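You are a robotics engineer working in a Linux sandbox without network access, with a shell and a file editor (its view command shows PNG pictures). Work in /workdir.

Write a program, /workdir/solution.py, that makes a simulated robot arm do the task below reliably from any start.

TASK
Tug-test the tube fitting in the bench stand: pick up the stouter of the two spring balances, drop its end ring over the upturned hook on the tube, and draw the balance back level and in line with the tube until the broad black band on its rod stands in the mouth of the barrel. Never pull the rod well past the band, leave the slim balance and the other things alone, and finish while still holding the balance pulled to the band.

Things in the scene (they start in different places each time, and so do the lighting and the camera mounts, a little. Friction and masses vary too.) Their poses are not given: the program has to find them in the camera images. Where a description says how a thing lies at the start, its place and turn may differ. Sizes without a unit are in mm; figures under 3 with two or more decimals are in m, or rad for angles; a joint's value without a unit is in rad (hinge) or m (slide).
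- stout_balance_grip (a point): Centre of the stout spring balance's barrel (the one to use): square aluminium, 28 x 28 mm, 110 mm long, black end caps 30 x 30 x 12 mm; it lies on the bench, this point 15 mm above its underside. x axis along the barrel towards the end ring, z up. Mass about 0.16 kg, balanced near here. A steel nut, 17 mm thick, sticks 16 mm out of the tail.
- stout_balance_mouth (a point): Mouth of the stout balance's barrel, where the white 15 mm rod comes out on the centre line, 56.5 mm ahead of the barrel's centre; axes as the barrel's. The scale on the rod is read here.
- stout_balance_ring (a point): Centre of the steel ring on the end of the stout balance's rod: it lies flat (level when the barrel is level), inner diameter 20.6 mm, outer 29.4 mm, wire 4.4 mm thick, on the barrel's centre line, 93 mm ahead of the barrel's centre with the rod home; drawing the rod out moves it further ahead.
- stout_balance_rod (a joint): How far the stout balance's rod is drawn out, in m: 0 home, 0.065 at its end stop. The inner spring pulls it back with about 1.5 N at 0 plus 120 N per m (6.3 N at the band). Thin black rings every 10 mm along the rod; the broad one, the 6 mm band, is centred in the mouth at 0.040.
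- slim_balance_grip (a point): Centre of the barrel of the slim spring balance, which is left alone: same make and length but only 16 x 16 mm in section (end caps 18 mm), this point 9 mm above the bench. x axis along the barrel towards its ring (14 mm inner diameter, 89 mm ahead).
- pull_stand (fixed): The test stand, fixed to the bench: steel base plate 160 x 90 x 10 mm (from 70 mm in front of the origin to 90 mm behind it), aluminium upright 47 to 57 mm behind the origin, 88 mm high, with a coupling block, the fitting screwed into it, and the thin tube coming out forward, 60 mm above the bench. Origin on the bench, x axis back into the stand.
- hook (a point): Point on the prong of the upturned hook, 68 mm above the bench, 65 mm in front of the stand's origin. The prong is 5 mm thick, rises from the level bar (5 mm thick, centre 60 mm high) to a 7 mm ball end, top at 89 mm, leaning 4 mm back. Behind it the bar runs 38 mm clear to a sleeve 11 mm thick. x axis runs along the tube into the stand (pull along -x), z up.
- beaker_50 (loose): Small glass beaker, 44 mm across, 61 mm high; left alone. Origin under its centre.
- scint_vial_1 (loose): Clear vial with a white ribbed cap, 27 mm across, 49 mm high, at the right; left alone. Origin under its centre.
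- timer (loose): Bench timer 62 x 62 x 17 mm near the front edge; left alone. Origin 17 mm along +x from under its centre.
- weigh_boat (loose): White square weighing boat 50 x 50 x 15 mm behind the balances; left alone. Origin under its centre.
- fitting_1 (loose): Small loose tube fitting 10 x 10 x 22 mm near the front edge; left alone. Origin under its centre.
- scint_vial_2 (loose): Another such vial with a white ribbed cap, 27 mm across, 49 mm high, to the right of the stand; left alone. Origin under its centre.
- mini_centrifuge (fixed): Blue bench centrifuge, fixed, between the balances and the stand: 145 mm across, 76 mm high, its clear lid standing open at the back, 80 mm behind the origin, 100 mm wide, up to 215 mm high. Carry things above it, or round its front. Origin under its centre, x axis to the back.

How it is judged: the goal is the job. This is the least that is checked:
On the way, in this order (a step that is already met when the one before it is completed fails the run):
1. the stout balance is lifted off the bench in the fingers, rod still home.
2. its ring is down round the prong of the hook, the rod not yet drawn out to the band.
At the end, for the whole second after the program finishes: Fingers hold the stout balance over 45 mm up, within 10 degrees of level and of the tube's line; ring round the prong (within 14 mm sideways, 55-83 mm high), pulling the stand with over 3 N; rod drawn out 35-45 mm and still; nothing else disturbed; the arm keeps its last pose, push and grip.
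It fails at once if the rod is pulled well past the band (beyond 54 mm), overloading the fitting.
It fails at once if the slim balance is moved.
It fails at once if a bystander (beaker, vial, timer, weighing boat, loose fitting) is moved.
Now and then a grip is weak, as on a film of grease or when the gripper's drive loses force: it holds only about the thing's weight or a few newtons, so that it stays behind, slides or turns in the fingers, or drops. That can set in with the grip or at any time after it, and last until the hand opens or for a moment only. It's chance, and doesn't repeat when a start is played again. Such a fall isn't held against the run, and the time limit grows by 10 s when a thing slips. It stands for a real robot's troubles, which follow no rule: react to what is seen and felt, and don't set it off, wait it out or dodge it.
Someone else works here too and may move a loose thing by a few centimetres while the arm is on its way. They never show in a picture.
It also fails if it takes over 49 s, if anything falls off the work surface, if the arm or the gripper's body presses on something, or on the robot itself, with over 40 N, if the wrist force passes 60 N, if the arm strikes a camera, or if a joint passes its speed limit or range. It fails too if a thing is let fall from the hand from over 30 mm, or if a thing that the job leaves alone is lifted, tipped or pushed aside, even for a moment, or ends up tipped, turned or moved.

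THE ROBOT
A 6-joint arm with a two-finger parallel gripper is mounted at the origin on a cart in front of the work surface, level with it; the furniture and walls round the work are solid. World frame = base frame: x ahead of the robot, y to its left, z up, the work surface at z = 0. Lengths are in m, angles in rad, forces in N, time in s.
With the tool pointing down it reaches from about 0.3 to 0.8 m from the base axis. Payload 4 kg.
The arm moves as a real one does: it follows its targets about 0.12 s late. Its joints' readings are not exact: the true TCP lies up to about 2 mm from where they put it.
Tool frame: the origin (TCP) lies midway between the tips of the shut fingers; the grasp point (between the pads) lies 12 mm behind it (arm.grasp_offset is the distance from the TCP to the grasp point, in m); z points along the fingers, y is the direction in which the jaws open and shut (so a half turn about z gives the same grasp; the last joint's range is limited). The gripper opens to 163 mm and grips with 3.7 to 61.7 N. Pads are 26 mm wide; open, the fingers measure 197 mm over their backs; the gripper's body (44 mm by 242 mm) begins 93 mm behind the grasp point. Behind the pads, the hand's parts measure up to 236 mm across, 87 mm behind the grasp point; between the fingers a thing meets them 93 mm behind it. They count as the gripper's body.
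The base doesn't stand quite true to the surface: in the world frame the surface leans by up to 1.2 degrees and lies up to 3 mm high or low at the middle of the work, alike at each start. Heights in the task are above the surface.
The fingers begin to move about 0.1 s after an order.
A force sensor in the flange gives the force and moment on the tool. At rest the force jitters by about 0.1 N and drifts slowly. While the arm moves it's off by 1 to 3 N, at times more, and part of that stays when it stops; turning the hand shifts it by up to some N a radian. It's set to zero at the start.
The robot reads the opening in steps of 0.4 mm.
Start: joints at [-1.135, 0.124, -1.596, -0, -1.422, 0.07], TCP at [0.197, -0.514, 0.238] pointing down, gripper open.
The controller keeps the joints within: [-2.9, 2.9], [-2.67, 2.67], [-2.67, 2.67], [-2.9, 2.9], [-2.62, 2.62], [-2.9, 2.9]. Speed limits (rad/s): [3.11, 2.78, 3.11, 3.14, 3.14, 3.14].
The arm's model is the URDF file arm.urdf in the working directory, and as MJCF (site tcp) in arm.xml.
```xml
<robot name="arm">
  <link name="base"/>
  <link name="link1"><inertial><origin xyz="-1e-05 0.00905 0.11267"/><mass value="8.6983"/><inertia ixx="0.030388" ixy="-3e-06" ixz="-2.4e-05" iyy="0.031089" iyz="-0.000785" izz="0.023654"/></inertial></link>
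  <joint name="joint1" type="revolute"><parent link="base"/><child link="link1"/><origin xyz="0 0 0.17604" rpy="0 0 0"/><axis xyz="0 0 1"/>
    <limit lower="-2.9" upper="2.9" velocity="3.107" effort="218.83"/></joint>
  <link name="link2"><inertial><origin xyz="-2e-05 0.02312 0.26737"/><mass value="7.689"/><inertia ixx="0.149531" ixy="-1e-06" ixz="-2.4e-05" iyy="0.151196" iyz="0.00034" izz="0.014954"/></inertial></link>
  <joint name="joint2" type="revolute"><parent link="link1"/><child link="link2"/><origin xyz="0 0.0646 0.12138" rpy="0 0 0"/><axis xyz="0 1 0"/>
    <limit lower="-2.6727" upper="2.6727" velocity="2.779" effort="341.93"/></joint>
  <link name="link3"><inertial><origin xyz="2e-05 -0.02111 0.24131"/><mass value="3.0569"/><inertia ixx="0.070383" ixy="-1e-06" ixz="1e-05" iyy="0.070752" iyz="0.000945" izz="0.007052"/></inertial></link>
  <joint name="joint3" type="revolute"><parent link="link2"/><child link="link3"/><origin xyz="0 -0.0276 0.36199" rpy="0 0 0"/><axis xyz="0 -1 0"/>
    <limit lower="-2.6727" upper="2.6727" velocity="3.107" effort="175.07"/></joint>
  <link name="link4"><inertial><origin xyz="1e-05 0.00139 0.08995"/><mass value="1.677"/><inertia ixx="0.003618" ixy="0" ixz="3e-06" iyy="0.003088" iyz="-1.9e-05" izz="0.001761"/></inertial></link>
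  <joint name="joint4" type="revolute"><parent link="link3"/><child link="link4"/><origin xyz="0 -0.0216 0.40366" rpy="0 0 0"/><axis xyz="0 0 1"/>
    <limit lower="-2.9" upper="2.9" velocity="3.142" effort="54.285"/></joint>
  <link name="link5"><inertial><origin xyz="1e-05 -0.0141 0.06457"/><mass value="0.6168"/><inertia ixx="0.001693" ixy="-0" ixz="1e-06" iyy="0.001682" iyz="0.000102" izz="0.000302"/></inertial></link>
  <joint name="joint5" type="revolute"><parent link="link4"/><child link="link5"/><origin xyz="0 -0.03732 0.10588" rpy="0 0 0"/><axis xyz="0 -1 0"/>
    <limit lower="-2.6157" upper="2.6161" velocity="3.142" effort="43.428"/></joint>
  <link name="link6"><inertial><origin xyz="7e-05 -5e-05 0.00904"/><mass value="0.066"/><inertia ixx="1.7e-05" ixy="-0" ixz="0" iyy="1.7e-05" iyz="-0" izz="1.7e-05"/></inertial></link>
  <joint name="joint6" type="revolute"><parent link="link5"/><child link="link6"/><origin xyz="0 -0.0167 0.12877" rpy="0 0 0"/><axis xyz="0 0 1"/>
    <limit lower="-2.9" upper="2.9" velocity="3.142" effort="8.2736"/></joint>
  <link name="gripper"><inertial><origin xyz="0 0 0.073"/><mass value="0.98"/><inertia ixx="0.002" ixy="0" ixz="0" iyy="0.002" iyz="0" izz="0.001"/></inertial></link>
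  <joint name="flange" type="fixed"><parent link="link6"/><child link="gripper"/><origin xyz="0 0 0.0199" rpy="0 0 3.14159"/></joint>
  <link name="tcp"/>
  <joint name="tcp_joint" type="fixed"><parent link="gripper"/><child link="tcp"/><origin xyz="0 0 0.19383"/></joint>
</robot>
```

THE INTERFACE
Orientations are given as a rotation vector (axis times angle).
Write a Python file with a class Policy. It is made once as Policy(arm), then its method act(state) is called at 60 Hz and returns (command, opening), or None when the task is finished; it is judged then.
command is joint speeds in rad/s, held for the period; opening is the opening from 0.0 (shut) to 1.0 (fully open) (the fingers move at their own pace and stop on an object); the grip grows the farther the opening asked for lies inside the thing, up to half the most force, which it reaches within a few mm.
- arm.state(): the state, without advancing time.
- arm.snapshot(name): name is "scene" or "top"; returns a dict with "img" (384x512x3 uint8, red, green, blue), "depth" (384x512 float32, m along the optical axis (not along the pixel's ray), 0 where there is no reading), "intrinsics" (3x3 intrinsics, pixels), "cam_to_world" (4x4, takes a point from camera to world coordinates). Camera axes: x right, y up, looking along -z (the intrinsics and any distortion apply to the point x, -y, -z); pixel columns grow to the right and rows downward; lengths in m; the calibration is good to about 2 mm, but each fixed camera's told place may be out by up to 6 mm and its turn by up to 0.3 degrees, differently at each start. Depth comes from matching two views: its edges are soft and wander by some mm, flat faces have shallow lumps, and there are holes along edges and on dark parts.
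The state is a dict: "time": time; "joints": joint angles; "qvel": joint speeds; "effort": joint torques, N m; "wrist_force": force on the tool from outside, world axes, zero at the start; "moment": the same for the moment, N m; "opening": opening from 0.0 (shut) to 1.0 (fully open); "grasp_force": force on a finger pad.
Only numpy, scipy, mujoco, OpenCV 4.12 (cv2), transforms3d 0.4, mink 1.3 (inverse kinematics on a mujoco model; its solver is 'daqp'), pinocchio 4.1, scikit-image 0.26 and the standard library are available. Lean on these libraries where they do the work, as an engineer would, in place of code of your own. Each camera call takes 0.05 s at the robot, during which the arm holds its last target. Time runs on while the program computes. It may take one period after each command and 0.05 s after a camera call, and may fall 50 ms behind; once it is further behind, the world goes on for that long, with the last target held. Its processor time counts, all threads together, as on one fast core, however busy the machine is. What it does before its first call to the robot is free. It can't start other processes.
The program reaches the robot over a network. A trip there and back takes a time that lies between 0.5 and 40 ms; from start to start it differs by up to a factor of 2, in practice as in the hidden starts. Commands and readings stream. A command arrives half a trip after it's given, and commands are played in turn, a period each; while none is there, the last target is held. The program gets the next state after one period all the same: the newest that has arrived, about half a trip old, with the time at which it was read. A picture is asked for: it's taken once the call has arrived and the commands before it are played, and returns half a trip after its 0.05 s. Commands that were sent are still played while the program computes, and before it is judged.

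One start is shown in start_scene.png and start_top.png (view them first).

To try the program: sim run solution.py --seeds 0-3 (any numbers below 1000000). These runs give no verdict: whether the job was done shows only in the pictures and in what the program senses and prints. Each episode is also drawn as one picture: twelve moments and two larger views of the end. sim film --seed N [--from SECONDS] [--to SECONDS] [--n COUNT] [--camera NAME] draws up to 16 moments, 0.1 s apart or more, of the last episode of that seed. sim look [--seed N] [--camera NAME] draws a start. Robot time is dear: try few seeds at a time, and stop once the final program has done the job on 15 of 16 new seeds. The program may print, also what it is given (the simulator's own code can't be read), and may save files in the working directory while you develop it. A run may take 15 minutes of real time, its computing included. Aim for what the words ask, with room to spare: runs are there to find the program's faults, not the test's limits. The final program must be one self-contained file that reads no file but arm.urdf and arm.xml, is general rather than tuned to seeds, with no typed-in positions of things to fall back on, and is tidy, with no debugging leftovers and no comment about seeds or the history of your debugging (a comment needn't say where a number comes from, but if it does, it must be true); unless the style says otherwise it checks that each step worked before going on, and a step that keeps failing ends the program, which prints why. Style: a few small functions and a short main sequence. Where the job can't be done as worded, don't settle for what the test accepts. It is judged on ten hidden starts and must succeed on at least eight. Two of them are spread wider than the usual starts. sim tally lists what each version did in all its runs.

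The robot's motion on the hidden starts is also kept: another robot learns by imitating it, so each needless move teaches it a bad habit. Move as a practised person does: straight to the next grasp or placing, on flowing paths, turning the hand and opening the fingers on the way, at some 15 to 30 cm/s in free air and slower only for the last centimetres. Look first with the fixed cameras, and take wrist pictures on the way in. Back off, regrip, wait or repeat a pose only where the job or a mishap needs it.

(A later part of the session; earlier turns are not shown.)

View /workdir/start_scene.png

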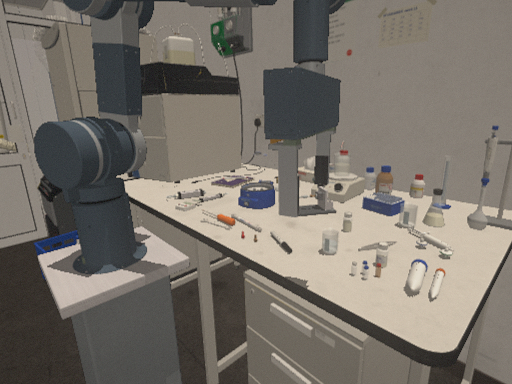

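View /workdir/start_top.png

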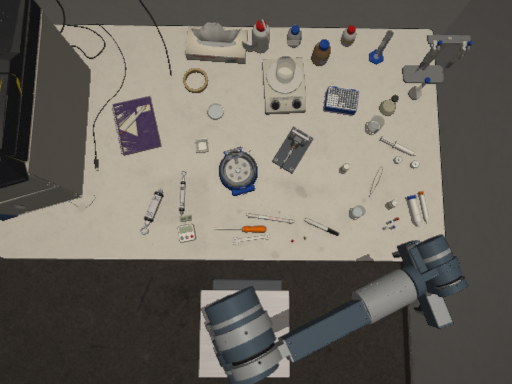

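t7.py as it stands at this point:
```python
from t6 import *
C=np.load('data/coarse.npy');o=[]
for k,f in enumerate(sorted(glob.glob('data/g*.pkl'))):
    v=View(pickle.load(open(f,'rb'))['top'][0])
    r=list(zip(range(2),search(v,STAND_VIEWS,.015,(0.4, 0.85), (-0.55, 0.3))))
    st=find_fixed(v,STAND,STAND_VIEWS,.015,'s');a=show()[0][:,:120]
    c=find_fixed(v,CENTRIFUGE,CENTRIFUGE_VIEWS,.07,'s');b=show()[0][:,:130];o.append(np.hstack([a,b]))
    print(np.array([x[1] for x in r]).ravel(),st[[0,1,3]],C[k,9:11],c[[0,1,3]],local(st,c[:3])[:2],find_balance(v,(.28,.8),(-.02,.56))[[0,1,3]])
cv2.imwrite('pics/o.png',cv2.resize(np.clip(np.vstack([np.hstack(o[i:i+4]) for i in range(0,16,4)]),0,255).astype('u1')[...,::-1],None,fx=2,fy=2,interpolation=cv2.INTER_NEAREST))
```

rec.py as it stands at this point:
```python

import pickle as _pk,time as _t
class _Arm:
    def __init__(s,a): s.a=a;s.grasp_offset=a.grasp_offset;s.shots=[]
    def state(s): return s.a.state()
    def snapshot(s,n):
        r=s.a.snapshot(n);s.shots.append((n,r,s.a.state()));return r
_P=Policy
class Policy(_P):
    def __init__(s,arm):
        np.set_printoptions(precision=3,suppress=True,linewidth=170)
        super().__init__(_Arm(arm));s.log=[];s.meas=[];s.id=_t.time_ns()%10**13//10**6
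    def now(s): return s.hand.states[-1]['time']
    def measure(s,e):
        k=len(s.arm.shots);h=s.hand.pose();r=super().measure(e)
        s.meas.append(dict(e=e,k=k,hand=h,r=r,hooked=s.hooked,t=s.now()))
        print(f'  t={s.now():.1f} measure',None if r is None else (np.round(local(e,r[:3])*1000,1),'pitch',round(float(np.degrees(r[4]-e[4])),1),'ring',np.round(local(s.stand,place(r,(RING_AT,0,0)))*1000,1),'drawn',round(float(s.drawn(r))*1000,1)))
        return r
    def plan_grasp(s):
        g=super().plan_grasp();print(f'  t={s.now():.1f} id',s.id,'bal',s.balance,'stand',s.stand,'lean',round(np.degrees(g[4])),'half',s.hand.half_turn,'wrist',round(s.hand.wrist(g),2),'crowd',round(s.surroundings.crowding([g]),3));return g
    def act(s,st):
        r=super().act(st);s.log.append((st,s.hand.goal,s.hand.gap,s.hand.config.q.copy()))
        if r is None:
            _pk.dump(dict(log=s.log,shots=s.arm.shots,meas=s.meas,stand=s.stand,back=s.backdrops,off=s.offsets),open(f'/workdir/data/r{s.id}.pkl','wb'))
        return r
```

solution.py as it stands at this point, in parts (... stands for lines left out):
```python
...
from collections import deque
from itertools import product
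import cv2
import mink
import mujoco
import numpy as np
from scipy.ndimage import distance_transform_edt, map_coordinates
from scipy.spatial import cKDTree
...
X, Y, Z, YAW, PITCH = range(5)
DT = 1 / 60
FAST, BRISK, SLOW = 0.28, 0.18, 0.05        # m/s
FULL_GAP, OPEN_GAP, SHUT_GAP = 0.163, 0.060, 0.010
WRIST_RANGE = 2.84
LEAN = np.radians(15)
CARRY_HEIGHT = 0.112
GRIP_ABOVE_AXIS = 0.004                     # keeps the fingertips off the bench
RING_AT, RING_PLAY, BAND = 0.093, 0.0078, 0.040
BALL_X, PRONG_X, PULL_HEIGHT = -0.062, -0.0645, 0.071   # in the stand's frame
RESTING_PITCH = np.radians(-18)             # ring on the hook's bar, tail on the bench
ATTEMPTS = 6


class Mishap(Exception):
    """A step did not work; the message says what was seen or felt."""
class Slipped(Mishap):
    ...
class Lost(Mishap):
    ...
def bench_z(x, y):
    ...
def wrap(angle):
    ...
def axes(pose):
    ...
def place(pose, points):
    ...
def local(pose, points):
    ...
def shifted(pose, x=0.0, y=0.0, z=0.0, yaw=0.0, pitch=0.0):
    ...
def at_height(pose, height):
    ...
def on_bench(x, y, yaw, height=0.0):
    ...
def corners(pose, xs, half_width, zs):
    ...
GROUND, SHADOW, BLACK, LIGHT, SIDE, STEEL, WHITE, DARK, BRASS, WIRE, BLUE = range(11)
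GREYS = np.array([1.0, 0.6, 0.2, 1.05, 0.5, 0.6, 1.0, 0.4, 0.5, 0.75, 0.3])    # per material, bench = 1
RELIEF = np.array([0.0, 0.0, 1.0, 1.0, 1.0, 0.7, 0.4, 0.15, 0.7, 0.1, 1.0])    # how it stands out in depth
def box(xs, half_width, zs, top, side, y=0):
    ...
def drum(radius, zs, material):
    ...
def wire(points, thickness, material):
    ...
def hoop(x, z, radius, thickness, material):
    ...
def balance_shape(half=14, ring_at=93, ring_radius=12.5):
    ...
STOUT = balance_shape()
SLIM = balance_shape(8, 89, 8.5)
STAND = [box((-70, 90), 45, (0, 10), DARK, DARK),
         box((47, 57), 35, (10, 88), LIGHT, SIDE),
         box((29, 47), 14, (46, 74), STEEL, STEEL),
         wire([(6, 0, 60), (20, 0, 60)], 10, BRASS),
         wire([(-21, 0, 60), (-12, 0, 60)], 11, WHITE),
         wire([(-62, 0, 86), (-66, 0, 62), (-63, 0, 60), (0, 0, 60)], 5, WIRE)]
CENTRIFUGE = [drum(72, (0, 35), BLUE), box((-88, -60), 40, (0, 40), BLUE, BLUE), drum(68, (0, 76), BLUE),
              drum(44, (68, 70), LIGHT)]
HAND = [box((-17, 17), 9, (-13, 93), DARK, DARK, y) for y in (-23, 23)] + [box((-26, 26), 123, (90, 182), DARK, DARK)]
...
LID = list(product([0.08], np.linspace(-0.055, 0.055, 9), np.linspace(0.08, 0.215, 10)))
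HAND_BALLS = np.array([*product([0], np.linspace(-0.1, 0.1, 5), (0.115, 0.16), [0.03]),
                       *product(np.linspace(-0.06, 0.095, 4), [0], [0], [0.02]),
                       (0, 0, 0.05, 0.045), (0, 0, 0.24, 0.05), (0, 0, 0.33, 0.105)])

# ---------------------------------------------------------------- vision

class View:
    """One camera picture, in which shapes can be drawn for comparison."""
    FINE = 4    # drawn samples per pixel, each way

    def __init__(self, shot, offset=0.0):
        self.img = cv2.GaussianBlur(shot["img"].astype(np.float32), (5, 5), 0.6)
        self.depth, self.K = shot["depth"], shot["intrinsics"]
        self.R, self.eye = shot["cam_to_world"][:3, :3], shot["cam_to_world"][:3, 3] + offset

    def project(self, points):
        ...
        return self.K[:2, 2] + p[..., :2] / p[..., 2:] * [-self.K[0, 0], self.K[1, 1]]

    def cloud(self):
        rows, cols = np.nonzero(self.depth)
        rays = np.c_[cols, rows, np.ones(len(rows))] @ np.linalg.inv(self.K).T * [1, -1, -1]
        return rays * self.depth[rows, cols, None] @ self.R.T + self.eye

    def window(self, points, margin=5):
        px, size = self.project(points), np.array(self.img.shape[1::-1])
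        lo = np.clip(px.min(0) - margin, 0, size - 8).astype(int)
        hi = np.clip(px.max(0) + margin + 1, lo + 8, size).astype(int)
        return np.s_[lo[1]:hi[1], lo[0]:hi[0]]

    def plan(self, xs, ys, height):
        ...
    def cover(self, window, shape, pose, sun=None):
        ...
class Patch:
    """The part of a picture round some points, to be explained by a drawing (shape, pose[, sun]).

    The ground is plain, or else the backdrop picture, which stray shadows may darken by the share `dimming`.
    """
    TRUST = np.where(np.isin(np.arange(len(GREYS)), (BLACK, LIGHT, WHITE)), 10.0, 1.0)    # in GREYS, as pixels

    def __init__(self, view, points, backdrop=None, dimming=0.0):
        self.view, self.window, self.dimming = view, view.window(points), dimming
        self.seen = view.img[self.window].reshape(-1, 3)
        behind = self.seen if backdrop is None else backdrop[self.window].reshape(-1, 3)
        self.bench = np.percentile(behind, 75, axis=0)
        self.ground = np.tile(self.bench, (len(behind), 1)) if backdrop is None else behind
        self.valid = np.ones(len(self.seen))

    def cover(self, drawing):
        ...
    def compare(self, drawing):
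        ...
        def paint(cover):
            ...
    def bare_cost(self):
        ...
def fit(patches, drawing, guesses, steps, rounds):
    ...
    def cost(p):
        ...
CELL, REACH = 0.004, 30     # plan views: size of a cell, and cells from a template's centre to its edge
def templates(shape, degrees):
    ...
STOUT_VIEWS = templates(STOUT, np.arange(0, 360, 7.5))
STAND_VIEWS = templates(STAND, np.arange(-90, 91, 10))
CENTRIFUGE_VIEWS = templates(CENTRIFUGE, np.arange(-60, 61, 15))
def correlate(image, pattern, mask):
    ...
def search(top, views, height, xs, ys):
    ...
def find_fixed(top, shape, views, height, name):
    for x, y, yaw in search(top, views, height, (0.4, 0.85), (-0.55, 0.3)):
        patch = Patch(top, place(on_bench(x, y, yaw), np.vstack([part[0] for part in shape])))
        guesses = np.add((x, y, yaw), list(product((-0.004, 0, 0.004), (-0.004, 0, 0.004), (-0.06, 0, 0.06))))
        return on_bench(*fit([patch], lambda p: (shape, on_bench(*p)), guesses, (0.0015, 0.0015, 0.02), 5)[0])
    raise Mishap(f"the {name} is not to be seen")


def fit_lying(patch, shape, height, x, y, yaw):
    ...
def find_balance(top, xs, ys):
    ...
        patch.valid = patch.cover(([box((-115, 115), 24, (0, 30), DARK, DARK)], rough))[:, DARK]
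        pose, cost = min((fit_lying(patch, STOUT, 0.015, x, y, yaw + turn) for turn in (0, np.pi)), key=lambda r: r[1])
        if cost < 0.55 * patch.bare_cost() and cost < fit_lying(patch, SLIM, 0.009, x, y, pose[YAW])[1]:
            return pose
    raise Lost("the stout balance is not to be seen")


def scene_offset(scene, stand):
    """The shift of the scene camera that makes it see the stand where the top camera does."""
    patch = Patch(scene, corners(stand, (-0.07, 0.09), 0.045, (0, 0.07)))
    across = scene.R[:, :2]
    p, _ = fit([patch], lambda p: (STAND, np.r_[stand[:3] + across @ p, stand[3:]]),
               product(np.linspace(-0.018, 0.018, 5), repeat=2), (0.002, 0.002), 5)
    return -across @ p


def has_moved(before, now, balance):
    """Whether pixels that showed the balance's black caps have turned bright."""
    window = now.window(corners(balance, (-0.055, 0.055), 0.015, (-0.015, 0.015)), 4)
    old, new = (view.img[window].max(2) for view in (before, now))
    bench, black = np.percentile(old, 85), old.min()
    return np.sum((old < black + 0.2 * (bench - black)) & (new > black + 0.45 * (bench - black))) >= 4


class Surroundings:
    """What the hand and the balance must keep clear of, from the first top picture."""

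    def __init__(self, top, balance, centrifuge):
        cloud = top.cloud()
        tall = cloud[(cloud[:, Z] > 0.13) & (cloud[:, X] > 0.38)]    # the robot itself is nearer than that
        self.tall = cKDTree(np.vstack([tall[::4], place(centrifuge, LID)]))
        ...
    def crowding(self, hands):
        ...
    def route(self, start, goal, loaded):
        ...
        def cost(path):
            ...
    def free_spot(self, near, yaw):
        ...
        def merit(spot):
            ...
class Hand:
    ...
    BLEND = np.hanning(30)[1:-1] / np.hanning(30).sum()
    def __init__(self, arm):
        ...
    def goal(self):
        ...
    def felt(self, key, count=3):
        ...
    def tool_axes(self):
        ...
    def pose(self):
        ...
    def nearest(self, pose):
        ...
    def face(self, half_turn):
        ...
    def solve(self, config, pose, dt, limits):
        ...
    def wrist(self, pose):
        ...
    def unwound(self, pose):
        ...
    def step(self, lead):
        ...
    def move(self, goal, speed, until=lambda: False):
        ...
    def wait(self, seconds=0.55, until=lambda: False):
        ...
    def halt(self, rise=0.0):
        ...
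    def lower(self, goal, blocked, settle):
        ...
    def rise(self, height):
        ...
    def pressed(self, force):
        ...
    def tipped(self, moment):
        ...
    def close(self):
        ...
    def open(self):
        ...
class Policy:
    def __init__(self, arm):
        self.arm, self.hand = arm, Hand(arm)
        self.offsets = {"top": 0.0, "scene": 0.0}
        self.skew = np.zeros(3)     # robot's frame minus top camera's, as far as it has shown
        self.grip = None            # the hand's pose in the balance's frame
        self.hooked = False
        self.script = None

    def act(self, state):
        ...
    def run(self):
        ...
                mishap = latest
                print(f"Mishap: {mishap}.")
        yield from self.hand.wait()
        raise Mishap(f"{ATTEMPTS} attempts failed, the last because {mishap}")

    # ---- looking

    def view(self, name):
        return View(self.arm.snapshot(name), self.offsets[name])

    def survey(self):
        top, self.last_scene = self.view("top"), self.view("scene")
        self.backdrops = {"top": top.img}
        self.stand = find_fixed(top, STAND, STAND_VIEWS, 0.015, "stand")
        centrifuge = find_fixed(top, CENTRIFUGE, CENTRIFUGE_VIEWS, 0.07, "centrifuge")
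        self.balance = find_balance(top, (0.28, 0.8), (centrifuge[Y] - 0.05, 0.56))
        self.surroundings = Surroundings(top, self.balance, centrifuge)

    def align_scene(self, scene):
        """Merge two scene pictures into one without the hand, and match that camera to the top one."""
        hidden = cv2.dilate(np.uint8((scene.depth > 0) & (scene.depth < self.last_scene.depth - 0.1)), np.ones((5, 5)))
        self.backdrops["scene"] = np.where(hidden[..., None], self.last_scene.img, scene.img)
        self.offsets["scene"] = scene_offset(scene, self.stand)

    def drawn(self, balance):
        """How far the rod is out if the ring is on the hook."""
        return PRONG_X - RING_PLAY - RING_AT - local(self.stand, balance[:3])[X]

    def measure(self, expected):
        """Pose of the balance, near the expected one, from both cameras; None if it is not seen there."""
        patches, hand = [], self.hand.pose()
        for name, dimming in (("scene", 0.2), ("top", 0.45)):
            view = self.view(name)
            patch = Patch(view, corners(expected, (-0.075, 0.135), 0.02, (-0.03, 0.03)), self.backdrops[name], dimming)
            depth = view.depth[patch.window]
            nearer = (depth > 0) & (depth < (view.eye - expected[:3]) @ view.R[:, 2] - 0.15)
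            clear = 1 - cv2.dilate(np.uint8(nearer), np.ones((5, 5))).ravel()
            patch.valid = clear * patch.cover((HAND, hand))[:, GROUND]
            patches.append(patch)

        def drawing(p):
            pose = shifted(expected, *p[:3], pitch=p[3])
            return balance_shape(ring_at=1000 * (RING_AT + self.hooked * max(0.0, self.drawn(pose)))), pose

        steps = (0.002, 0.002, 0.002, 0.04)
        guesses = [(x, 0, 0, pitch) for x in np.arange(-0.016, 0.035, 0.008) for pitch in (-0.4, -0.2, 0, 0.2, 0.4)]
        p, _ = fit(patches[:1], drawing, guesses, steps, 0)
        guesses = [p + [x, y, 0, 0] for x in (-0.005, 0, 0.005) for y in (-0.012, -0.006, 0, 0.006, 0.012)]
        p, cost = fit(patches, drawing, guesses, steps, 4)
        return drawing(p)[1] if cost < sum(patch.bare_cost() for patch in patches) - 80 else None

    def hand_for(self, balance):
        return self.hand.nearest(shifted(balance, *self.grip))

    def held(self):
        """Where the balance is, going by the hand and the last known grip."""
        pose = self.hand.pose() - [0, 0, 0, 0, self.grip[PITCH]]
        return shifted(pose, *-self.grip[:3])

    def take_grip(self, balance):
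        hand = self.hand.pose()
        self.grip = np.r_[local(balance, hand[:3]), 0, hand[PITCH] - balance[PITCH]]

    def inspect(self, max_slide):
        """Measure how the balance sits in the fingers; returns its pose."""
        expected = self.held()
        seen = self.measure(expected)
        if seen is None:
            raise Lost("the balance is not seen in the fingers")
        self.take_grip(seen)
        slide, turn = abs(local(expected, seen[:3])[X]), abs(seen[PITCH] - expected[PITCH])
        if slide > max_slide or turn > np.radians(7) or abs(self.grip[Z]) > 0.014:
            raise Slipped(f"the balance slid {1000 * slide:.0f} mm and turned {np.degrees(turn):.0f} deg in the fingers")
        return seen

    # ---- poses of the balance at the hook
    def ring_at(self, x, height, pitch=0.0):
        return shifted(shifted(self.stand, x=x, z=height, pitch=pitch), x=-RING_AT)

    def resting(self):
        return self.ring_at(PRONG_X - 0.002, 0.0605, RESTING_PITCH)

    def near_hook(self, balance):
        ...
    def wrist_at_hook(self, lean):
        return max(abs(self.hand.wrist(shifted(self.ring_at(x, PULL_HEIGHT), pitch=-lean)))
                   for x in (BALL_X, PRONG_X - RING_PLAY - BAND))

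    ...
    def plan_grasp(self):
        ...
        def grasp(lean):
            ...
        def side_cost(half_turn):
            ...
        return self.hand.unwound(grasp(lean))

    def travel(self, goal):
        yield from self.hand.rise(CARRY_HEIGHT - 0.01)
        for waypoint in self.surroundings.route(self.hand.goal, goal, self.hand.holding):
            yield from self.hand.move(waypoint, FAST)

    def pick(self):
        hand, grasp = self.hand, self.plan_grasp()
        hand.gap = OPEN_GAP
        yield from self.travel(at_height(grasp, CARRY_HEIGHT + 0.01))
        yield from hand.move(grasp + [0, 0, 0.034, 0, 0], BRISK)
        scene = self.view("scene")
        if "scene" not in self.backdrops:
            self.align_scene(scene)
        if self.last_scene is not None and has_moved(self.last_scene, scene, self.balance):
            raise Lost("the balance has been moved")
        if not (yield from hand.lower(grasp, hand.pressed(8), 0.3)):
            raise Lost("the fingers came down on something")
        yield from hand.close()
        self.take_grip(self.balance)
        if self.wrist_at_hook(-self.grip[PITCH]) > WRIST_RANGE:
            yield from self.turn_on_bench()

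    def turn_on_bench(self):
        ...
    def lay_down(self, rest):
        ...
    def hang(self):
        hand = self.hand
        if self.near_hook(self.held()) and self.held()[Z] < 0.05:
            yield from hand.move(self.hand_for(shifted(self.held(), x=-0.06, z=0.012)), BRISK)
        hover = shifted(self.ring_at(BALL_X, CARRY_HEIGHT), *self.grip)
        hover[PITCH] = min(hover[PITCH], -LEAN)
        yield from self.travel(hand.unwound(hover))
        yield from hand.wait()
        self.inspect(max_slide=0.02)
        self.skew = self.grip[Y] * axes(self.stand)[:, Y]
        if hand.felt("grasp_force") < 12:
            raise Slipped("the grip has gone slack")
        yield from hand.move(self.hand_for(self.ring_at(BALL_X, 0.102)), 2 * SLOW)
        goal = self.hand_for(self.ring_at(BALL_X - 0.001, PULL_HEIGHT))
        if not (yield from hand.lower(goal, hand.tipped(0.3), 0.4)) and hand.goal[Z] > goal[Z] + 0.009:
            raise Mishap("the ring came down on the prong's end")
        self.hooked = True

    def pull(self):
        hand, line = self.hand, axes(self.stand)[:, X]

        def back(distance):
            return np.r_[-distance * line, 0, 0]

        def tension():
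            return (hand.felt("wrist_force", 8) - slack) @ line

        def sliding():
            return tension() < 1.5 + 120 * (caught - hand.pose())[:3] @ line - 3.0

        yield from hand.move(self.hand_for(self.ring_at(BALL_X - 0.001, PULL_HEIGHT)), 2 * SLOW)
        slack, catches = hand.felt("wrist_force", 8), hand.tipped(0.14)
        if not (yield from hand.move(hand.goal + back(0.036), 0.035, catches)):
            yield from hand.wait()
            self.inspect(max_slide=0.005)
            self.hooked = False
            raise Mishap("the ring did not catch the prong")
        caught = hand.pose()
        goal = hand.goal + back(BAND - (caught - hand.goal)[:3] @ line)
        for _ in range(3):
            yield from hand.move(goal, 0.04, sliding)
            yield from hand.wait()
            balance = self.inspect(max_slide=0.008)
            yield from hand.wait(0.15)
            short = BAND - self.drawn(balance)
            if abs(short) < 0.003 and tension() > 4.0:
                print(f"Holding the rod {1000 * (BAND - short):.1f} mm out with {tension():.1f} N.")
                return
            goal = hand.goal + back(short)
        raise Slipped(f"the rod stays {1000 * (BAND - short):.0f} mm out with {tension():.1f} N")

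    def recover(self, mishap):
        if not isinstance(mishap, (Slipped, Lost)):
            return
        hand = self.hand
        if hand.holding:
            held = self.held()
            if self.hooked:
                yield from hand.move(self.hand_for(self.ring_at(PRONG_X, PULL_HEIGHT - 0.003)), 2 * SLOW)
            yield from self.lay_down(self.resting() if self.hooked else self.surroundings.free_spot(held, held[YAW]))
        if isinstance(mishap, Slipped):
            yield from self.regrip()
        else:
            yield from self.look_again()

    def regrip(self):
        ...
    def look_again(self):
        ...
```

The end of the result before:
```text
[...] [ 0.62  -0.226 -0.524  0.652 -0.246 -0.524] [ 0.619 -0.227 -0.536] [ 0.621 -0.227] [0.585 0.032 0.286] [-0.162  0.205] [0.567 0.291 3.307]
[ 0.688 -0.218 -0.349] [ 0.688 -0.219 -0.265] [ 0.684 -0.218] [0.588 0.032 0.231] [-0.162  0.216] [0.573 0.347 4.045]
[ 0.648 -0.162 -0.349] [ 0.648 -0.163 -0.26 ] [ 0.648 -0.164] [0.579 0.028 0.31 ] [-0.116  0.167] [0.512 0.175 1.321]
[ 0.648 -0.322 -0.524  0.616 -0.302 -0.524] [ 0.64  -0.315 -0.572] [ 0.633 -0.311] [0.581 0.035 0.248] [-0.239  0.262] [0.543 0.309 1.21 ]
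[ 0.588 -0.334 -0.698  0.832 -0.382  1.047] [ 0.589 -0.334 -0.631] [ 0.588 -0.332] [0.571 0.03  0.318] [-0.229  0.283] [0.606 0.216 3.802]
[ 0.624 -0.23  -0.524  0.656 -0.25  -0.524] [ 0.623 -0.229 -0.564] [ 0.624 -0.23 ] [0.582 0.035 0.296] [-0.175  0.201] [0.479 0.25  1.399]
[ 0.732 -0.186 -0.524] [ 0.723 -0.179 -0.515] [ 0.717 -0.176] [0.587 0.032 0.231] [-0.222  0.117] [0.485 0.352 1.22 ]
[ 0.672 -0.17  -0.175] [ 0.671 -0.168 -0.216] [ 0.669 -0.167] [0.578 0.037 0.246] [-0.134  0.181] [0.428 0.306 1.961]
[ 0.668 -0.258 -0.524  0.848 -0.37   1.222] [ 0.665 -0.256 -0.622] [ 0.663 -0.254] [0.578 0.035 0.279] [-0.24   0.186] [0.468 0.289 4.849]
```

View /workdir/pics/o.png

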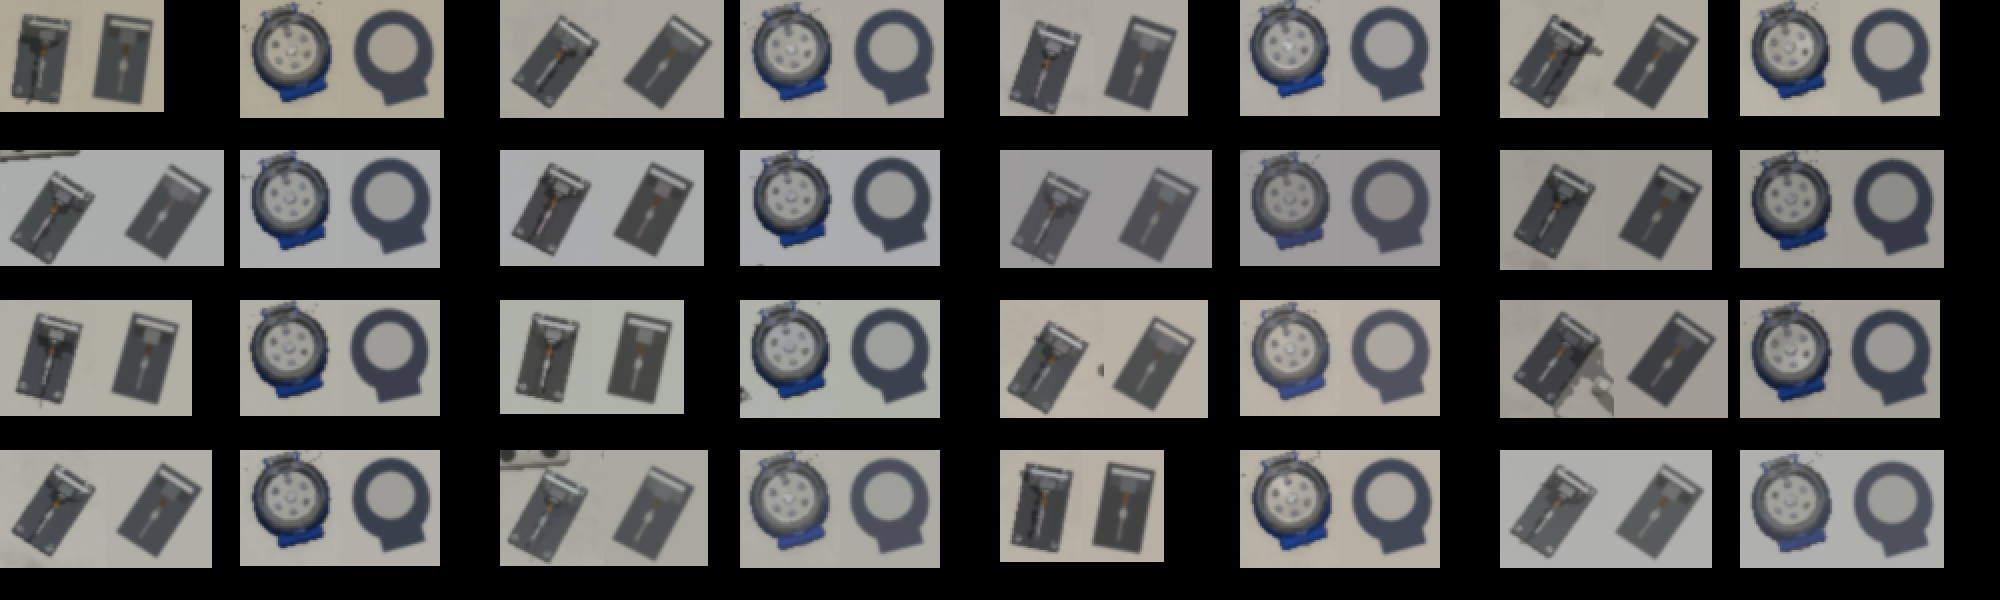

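```bash
cd /workdir; python3 - <<'E'
s=open('solution.py').read()
a=s.index("        patch = Patch(top, place(on_bench(x, y, yaw)");b=s.index("    raise Mishap(f\"the {name}")
s=s[:a]+'''        patch = Patch(top, place(on_bench(x, y, yaw), np.vstack([part[0] for part in shape])), margin=9)
        for rounds in (3, 4):
            guesses = [(x + d * np.cos(yaw), y + d * np.sin(yaw), yaw) for d in np.linspace(-0.024, 0.024, 17)]
            (x, y, yaw), _ = fit([patch], lambda p: (shape, on_bench(*p)), guesses, (0.0015, 0.0015, 0.025), rounds)
        return on_bench(x, y, yaw)
'''+s[b:]
s=s.replace("backdrop=None, dimming=0.0):\n        self.view, self.window, self.dimming = view, view.window(points), dimming","backdrop=None, dimming=0.0, margin=5):\n        self.view, self.window, self.dimming = view, view.window(points, margin), dimming")
s=s.replace("def window(self, points, margin=5):","def window(self, points, margin):")

a=s.index("def scene_offset");b=s.index("def has_moved")
s=s[:a]+'''def scene_shift(scene, shape, pose):
    """The shift of the scene camera that makes it see a thing where the top camera does."""
    patch = Patch(scene, place(pose, np.vstack([part[0] for part in shape])))
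    across = scene.R[:, :2]
    p, _ = fit([patch], lambda p: (shape, np.r_[pose[:3] + across @ p, pose[3:]]),
               product(np.linspace(-0.018, 0.018, 7), repeat=2), (0.002, 0.002), 5)
    return -across @ p


def without(view, balance):
    """The picture with the balance painted out."""
    window = view.window(corners(balance, (-0.09, 0.13), 0.035, (-0.025, 0.025)), 2)
    share = view.cover(window, [box((-85, 122), 30, (-23, 23), DARK, DARK)], balance)[..., [DARK]]
    img = view.img.copy()
    img[window] += share * (np.percentile(img[window], 75, axis=(0, 1)) - img[window])
    return img


'''+s[b:]

a=s.index("    def survey(self):");b=s.index("    def hand_for")
s=s[:a]+'''    def survey(self):
        top, scene = self.view("top"), self.view("scene")
        self.stand = find_fixed(top, STAND, STAND_VIEWS, 0.015, "stand")
        centrifuge = find_fixed(top, CENTRIFUGE, CENTRIFUGE_VIEWS, 0.07, "centrifuge")
        self.balance = find_balance(top, (0.28, 0.8), (centrifuge[Y] - 0.05, 0.56))
        self.line = pull_line(self.stand, centrifuge)
        self.surroundings = Surroundings(top, self.balance, centrifuge)
        self.backdrops = {"top": without(top, self.balance), "scene": without(scene, self.balance)}
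        self.first_scene = self.last_scene = scene

    def align_scene(self, scene):
        """From a picture with the hand clear of the stand: complete the backdrop and match the cameras there."""
        depth = self.first_scene.depth
        hidden = cv2.dilate(np.uint8((depth > 0) & (depth < scene.depth - 0.1)), np.ones((7, 7)))
        self.backdrops["scene"] = np.where(hidden[..., None], scene.img, self.backdrops["scene"])
        self.shift = scene_shift(scene, STAND, self.stand)

    def patch(self, name, view, points):
        """A patch against the camera's backdrop, less what the hand and arm hide."""
        patch = Patch(view, points, self.backdrops[name], {"scene": 0.2, "top": 0.45}[name])
        depth = view.depth[patch.window]
        nearer = (depth > 0) & (depth < (view.eye - points.mean(0)) @ view.R[:, 2] - 0.15)
        clear = 1 - cv2.dilate(np.uint8(nearer), np.ones((5, 5))).ravel()
        patch.valid = clear * patch.cover((HAND, self.hand.pose()))[:, GROUND]
        return patch

    def follow(self, scene):
        """Find the balance, just moved a little on the bench, without taking the arm out of the way."""
        old, top = self.balance, self.view("top")
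        scene.eye = scene.eye + scene_shift(self.last_scene, STOUT, old)
        region = corners(old, (-0.1, 0.14), 0.05, (-0.015, 0.015))
        patches = [self.patch("scene", scene, region), self.patch("top", top, region)]
        guesses = [(old[X] + x, old[Y] + y, old[YAW]) for x, y in product(np.linspace(-0.05, 0.05, 11), repeat=2)
                   if np.hypot(x, y) < 0.052]
        p, cost = fit(patches, lambda p: (STOUT, on_bench(*p, 0.015)), guesses, (0.003, 0.003, 0.04), 5)
        if cost > sum(patch.bare_cost() for patch in patches) - 80:
            raise Lost("the balance has been moved out of sight")
        self.balance, self.last_scene = on_bench(*p, 0.015), None

    def drawn(self, balance):
        """How far the rod is out if the ring is on the hook."""
        return -local(self.line, balance[:3])[X] - RING_PLAY - RING_AT

    def measure(self, expected):
        """Pose of the balance near the hook, close to the expected one; None if it is not seen there."""
        region = corners(expected, (-0.075, 0.135), 0.02, (-0.03, 0.03))
        scene, top = self.view("scene", self.shift), self.view("top")
        patches = [self.patch("scene", scene, region), self.patch("top", top, region)]

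        def drawing(p):
            pose = shifted(expected, *p[:3], pitch=p[3])
            return balance_shape(ring_at=1000 * (RING_AT + self.hooked * max(0.0, self.drawn(pose)))), pose

        steps = (0.002, 0.002, 0.002, 0.04)
        guesses = [(x, 0, 0, pitch) for x in np.arange(-0.016, 0.035, 0.008) for pitch in (-0.4, -0.2, 0, 0.2, 0.4)]
        p, _ = fit(patches[:1], drawing, guesses, steps, 1)
        guesses = [p + [x, y, 0, 0] for x in (-0.004, 0, 0.004) for y in np.linspace(-0.015, 0.015, 7)]
        p, cost = fit(patches, drawing, guesses, steps, 4)
        return drawing(p)[1] if cost < sum(patch.bare_cost() for patch in patches) - 80 else None

'''+s[b:]
s=s.replace('''    def view(self, name):
        return View(self.arm.snapshot(name), self.offsets[name])''','''    def view(self, name, shift=0.0):
        return View(self.arm.snapshot(name), shift)''')
s=s.replace("def __init__(self, shot, offset=0.0)","def __init__(self, shot, shift=0.0)").replace("[:3, 3] + offset","[:3, 3] + shift")
s=s.replace('''        self.offsets = {"top": 0.0, "scene": 0.0}\n''','''        self.shift = None           # of the scene camera, to agree with the top one at the stand\n''')
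s=s.replace('''class Surroundings:''','''def pull_line(stand, centrifuge):
    """Frame on the bench under the prong, x along the tube; swung a little if a finger would rub the centrifuge."""
    line = shifted(stand, x=PRONG_X)
    for swing in np.radians(np.arange(0, 8.1, 0.5)):
        x, y, _ = local(shifted(line, yaw=swing), centrifuge[:3])
        if np.hypot(max(0.0, -0.16 - x), y - 0.031) > 0.074:
            break
    if swing:
        print(f"The centrifuge is in the fingers' way: pulling {np.degrees(swing):.1f} deg off the tube's line.")
    return shifted(line, yaw=swing)


class Surroundings:''')
s=s.replace("BALL_X, PRONG_X, PULL_HEIGHT = -0.062, -0.0645, 0.071   # in the stand's frame","PRONG_X, PULL_HEIGHT = -0.0645, 0.071       # where the ring bears on the prong, in the stand's frame\nBALL_AHEAD = 0.002                          # the ring goes over the ball this far towards the stand")
s=s.replace("shifted(shifted(self.stand, x=x, z=height, pitch=pitch), x=-RING_AT)","shifted(shifted(self.line, x=x, z=height, pitch=pitch), x=-RING_AT)")
s=s.replace("self.ring_at(PRONG_X - 0.002,","self.ring_at(-0.002,").replace("self.ring_at(PRONG_X,","self.ring_at(0.0,").replace("BALL_X - 0.001","BALL_AHEAD").replace("(BALL_X, PRONG_X - RING_PLAY - BAND)","(BALL_AHEAD, -RING_PLAY - BAND)").replace("BALL_X","BALL_AHEAD")
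s=s.replace("axes(self.stand)[:, Y]","axes(self.line)[:, Y]").replace("axes(self.stand)[:, X]","axes(self.line)[:, X]")
s=s.replace('''        if "scene" not in self.backdrops:
            self.align_scene(scene)
        if self.last_scene is not None and has_moved(self.last_scene, scene, self.balance):
            raise Lost("the balance has been moved")
        if not (yield from hand.lower(grasp, hand.pressed(8), 0.3)):
            raise Lost("the fingers came down on something")
''','''        if self.last_scene is not None and has_moved(self.last_scene, scene, self.balance):
            print("The balance has been moved.")
            self.follow(scene)
            grasp = self.plan_grasp()
            yield from hand.move(grasp + [0, 0, 0.034, 0, 0], BRISK)
        if not (yield from hand.lower(grasp, hand.pressed(8), 0.3)):
            raise Lost("the fingers came down on something")
        if self.shift is None:
            self.align_scene(self.view("scene"))
''')
s=s.replace('''    def pick(self):
        hand, grasp = self.hand, self.plan_grasp()''','''    def pick(self):
        hand, grasp = self.hand, self.plan_grasp()''')
open('solution.py','w').write(s)
E
sed -i 's/,off=s.offsets//' rec.py
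python3 t7.py | grep -v cost | cut -c1-200 | sed 's/^\[[^]]*\]//'
```

```text
 [ 0.661 -0.205 -0.176] [ 0.66  -0.206] [0.576 0.039 0.245] [-0.126  0.226] [0.439 0.252 6.192]
 [ 0.655 -0.252 -0.647] [ 0.654 -0.251] [0.585 0.03  0.251] [-0.226  0.183] [0.431 0.404 0.422]
 [ 0.567 -0.219 -0.36 ] [ 0.567 -0.221] [0.581 0.025 0.278] [-0.072  0.233] [0.416 0.386 5.488]
 [ 0.57  -0.195 -0.605] [ 0.57  -0.194] [0.587 0.032 0.281] [-0.115  0.197] [0.514 0.412 5.098]
 [ 0.679 -0.16  -0.614] [ 0.678 -0.161] [0.574 0.031 0.265] [-0.197  0.095] [0.49  0.278 6.186]
 [ 0.632 -0.209 -0.508] [ 0.63  -0.209] [0.579 0.029 0.265] [-0.163  0.183] [0.437 0.138 7.899]
 [ 0.632 -0.175 -0.46 ] [ 0.633 -0.176] [0.583 0.028 0.256] [-0.134  0.16 ] [0.52  0.309 6.074]
 [ 0.619 -0.226 -0.535] [ 0.621 -0.227] [0.585 0.032 0.286] [-0.161  0.205] [0.567 0.291 3.307]
 [ 0.688 -0.219 -0.265] [ 0.684 -0.218] [0.588 0.032 0.265] [-0.162  0.216] [0.573 0.347 4.045]
 [ 0.648 -0.163 -0.259] [ 0.648 -0.164] [0.58  0.028 0.276] [-0.115  0.168] [0.512 0.175 1.321]
 [ 0.633 -0.31  -0.573] [ 0.633 -0.311] [0.581 0.035 0.242] [-0.231  0.261] [0.543 0.309 1.21 ]
 [ 0.589 -0.334 -0.634] [ 0.588 -0.332] [0.571 0.029 0.259] [-0.23   0.282] [0.606 0.216 3.802]
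 [ 0.623 -0.229 -0.564] [ 0.624 -0.23 ] [0.582 0.035 0.248] [-0.175  0.201] [0.479 0.25  1.399]
 [ 0.718 -0.176 -0.518] [ 0.717 -0.176] [0.588 0.033 0.264] [-0.216  0.117] [0.485 0.352 1.22 ]
 [ 0.671 -0.168 -0.215] [ 0.669 -0.167] [0.579 0.037 0.238] [-0.134  0.181] [0.428 0.306 1.961]
 [ 0.665 -0.256 -0.621] [ 0.663 -0.254] [0.578 0.035 0.275] [-0.24   0.186] [0.468 0.289 4.849]
```

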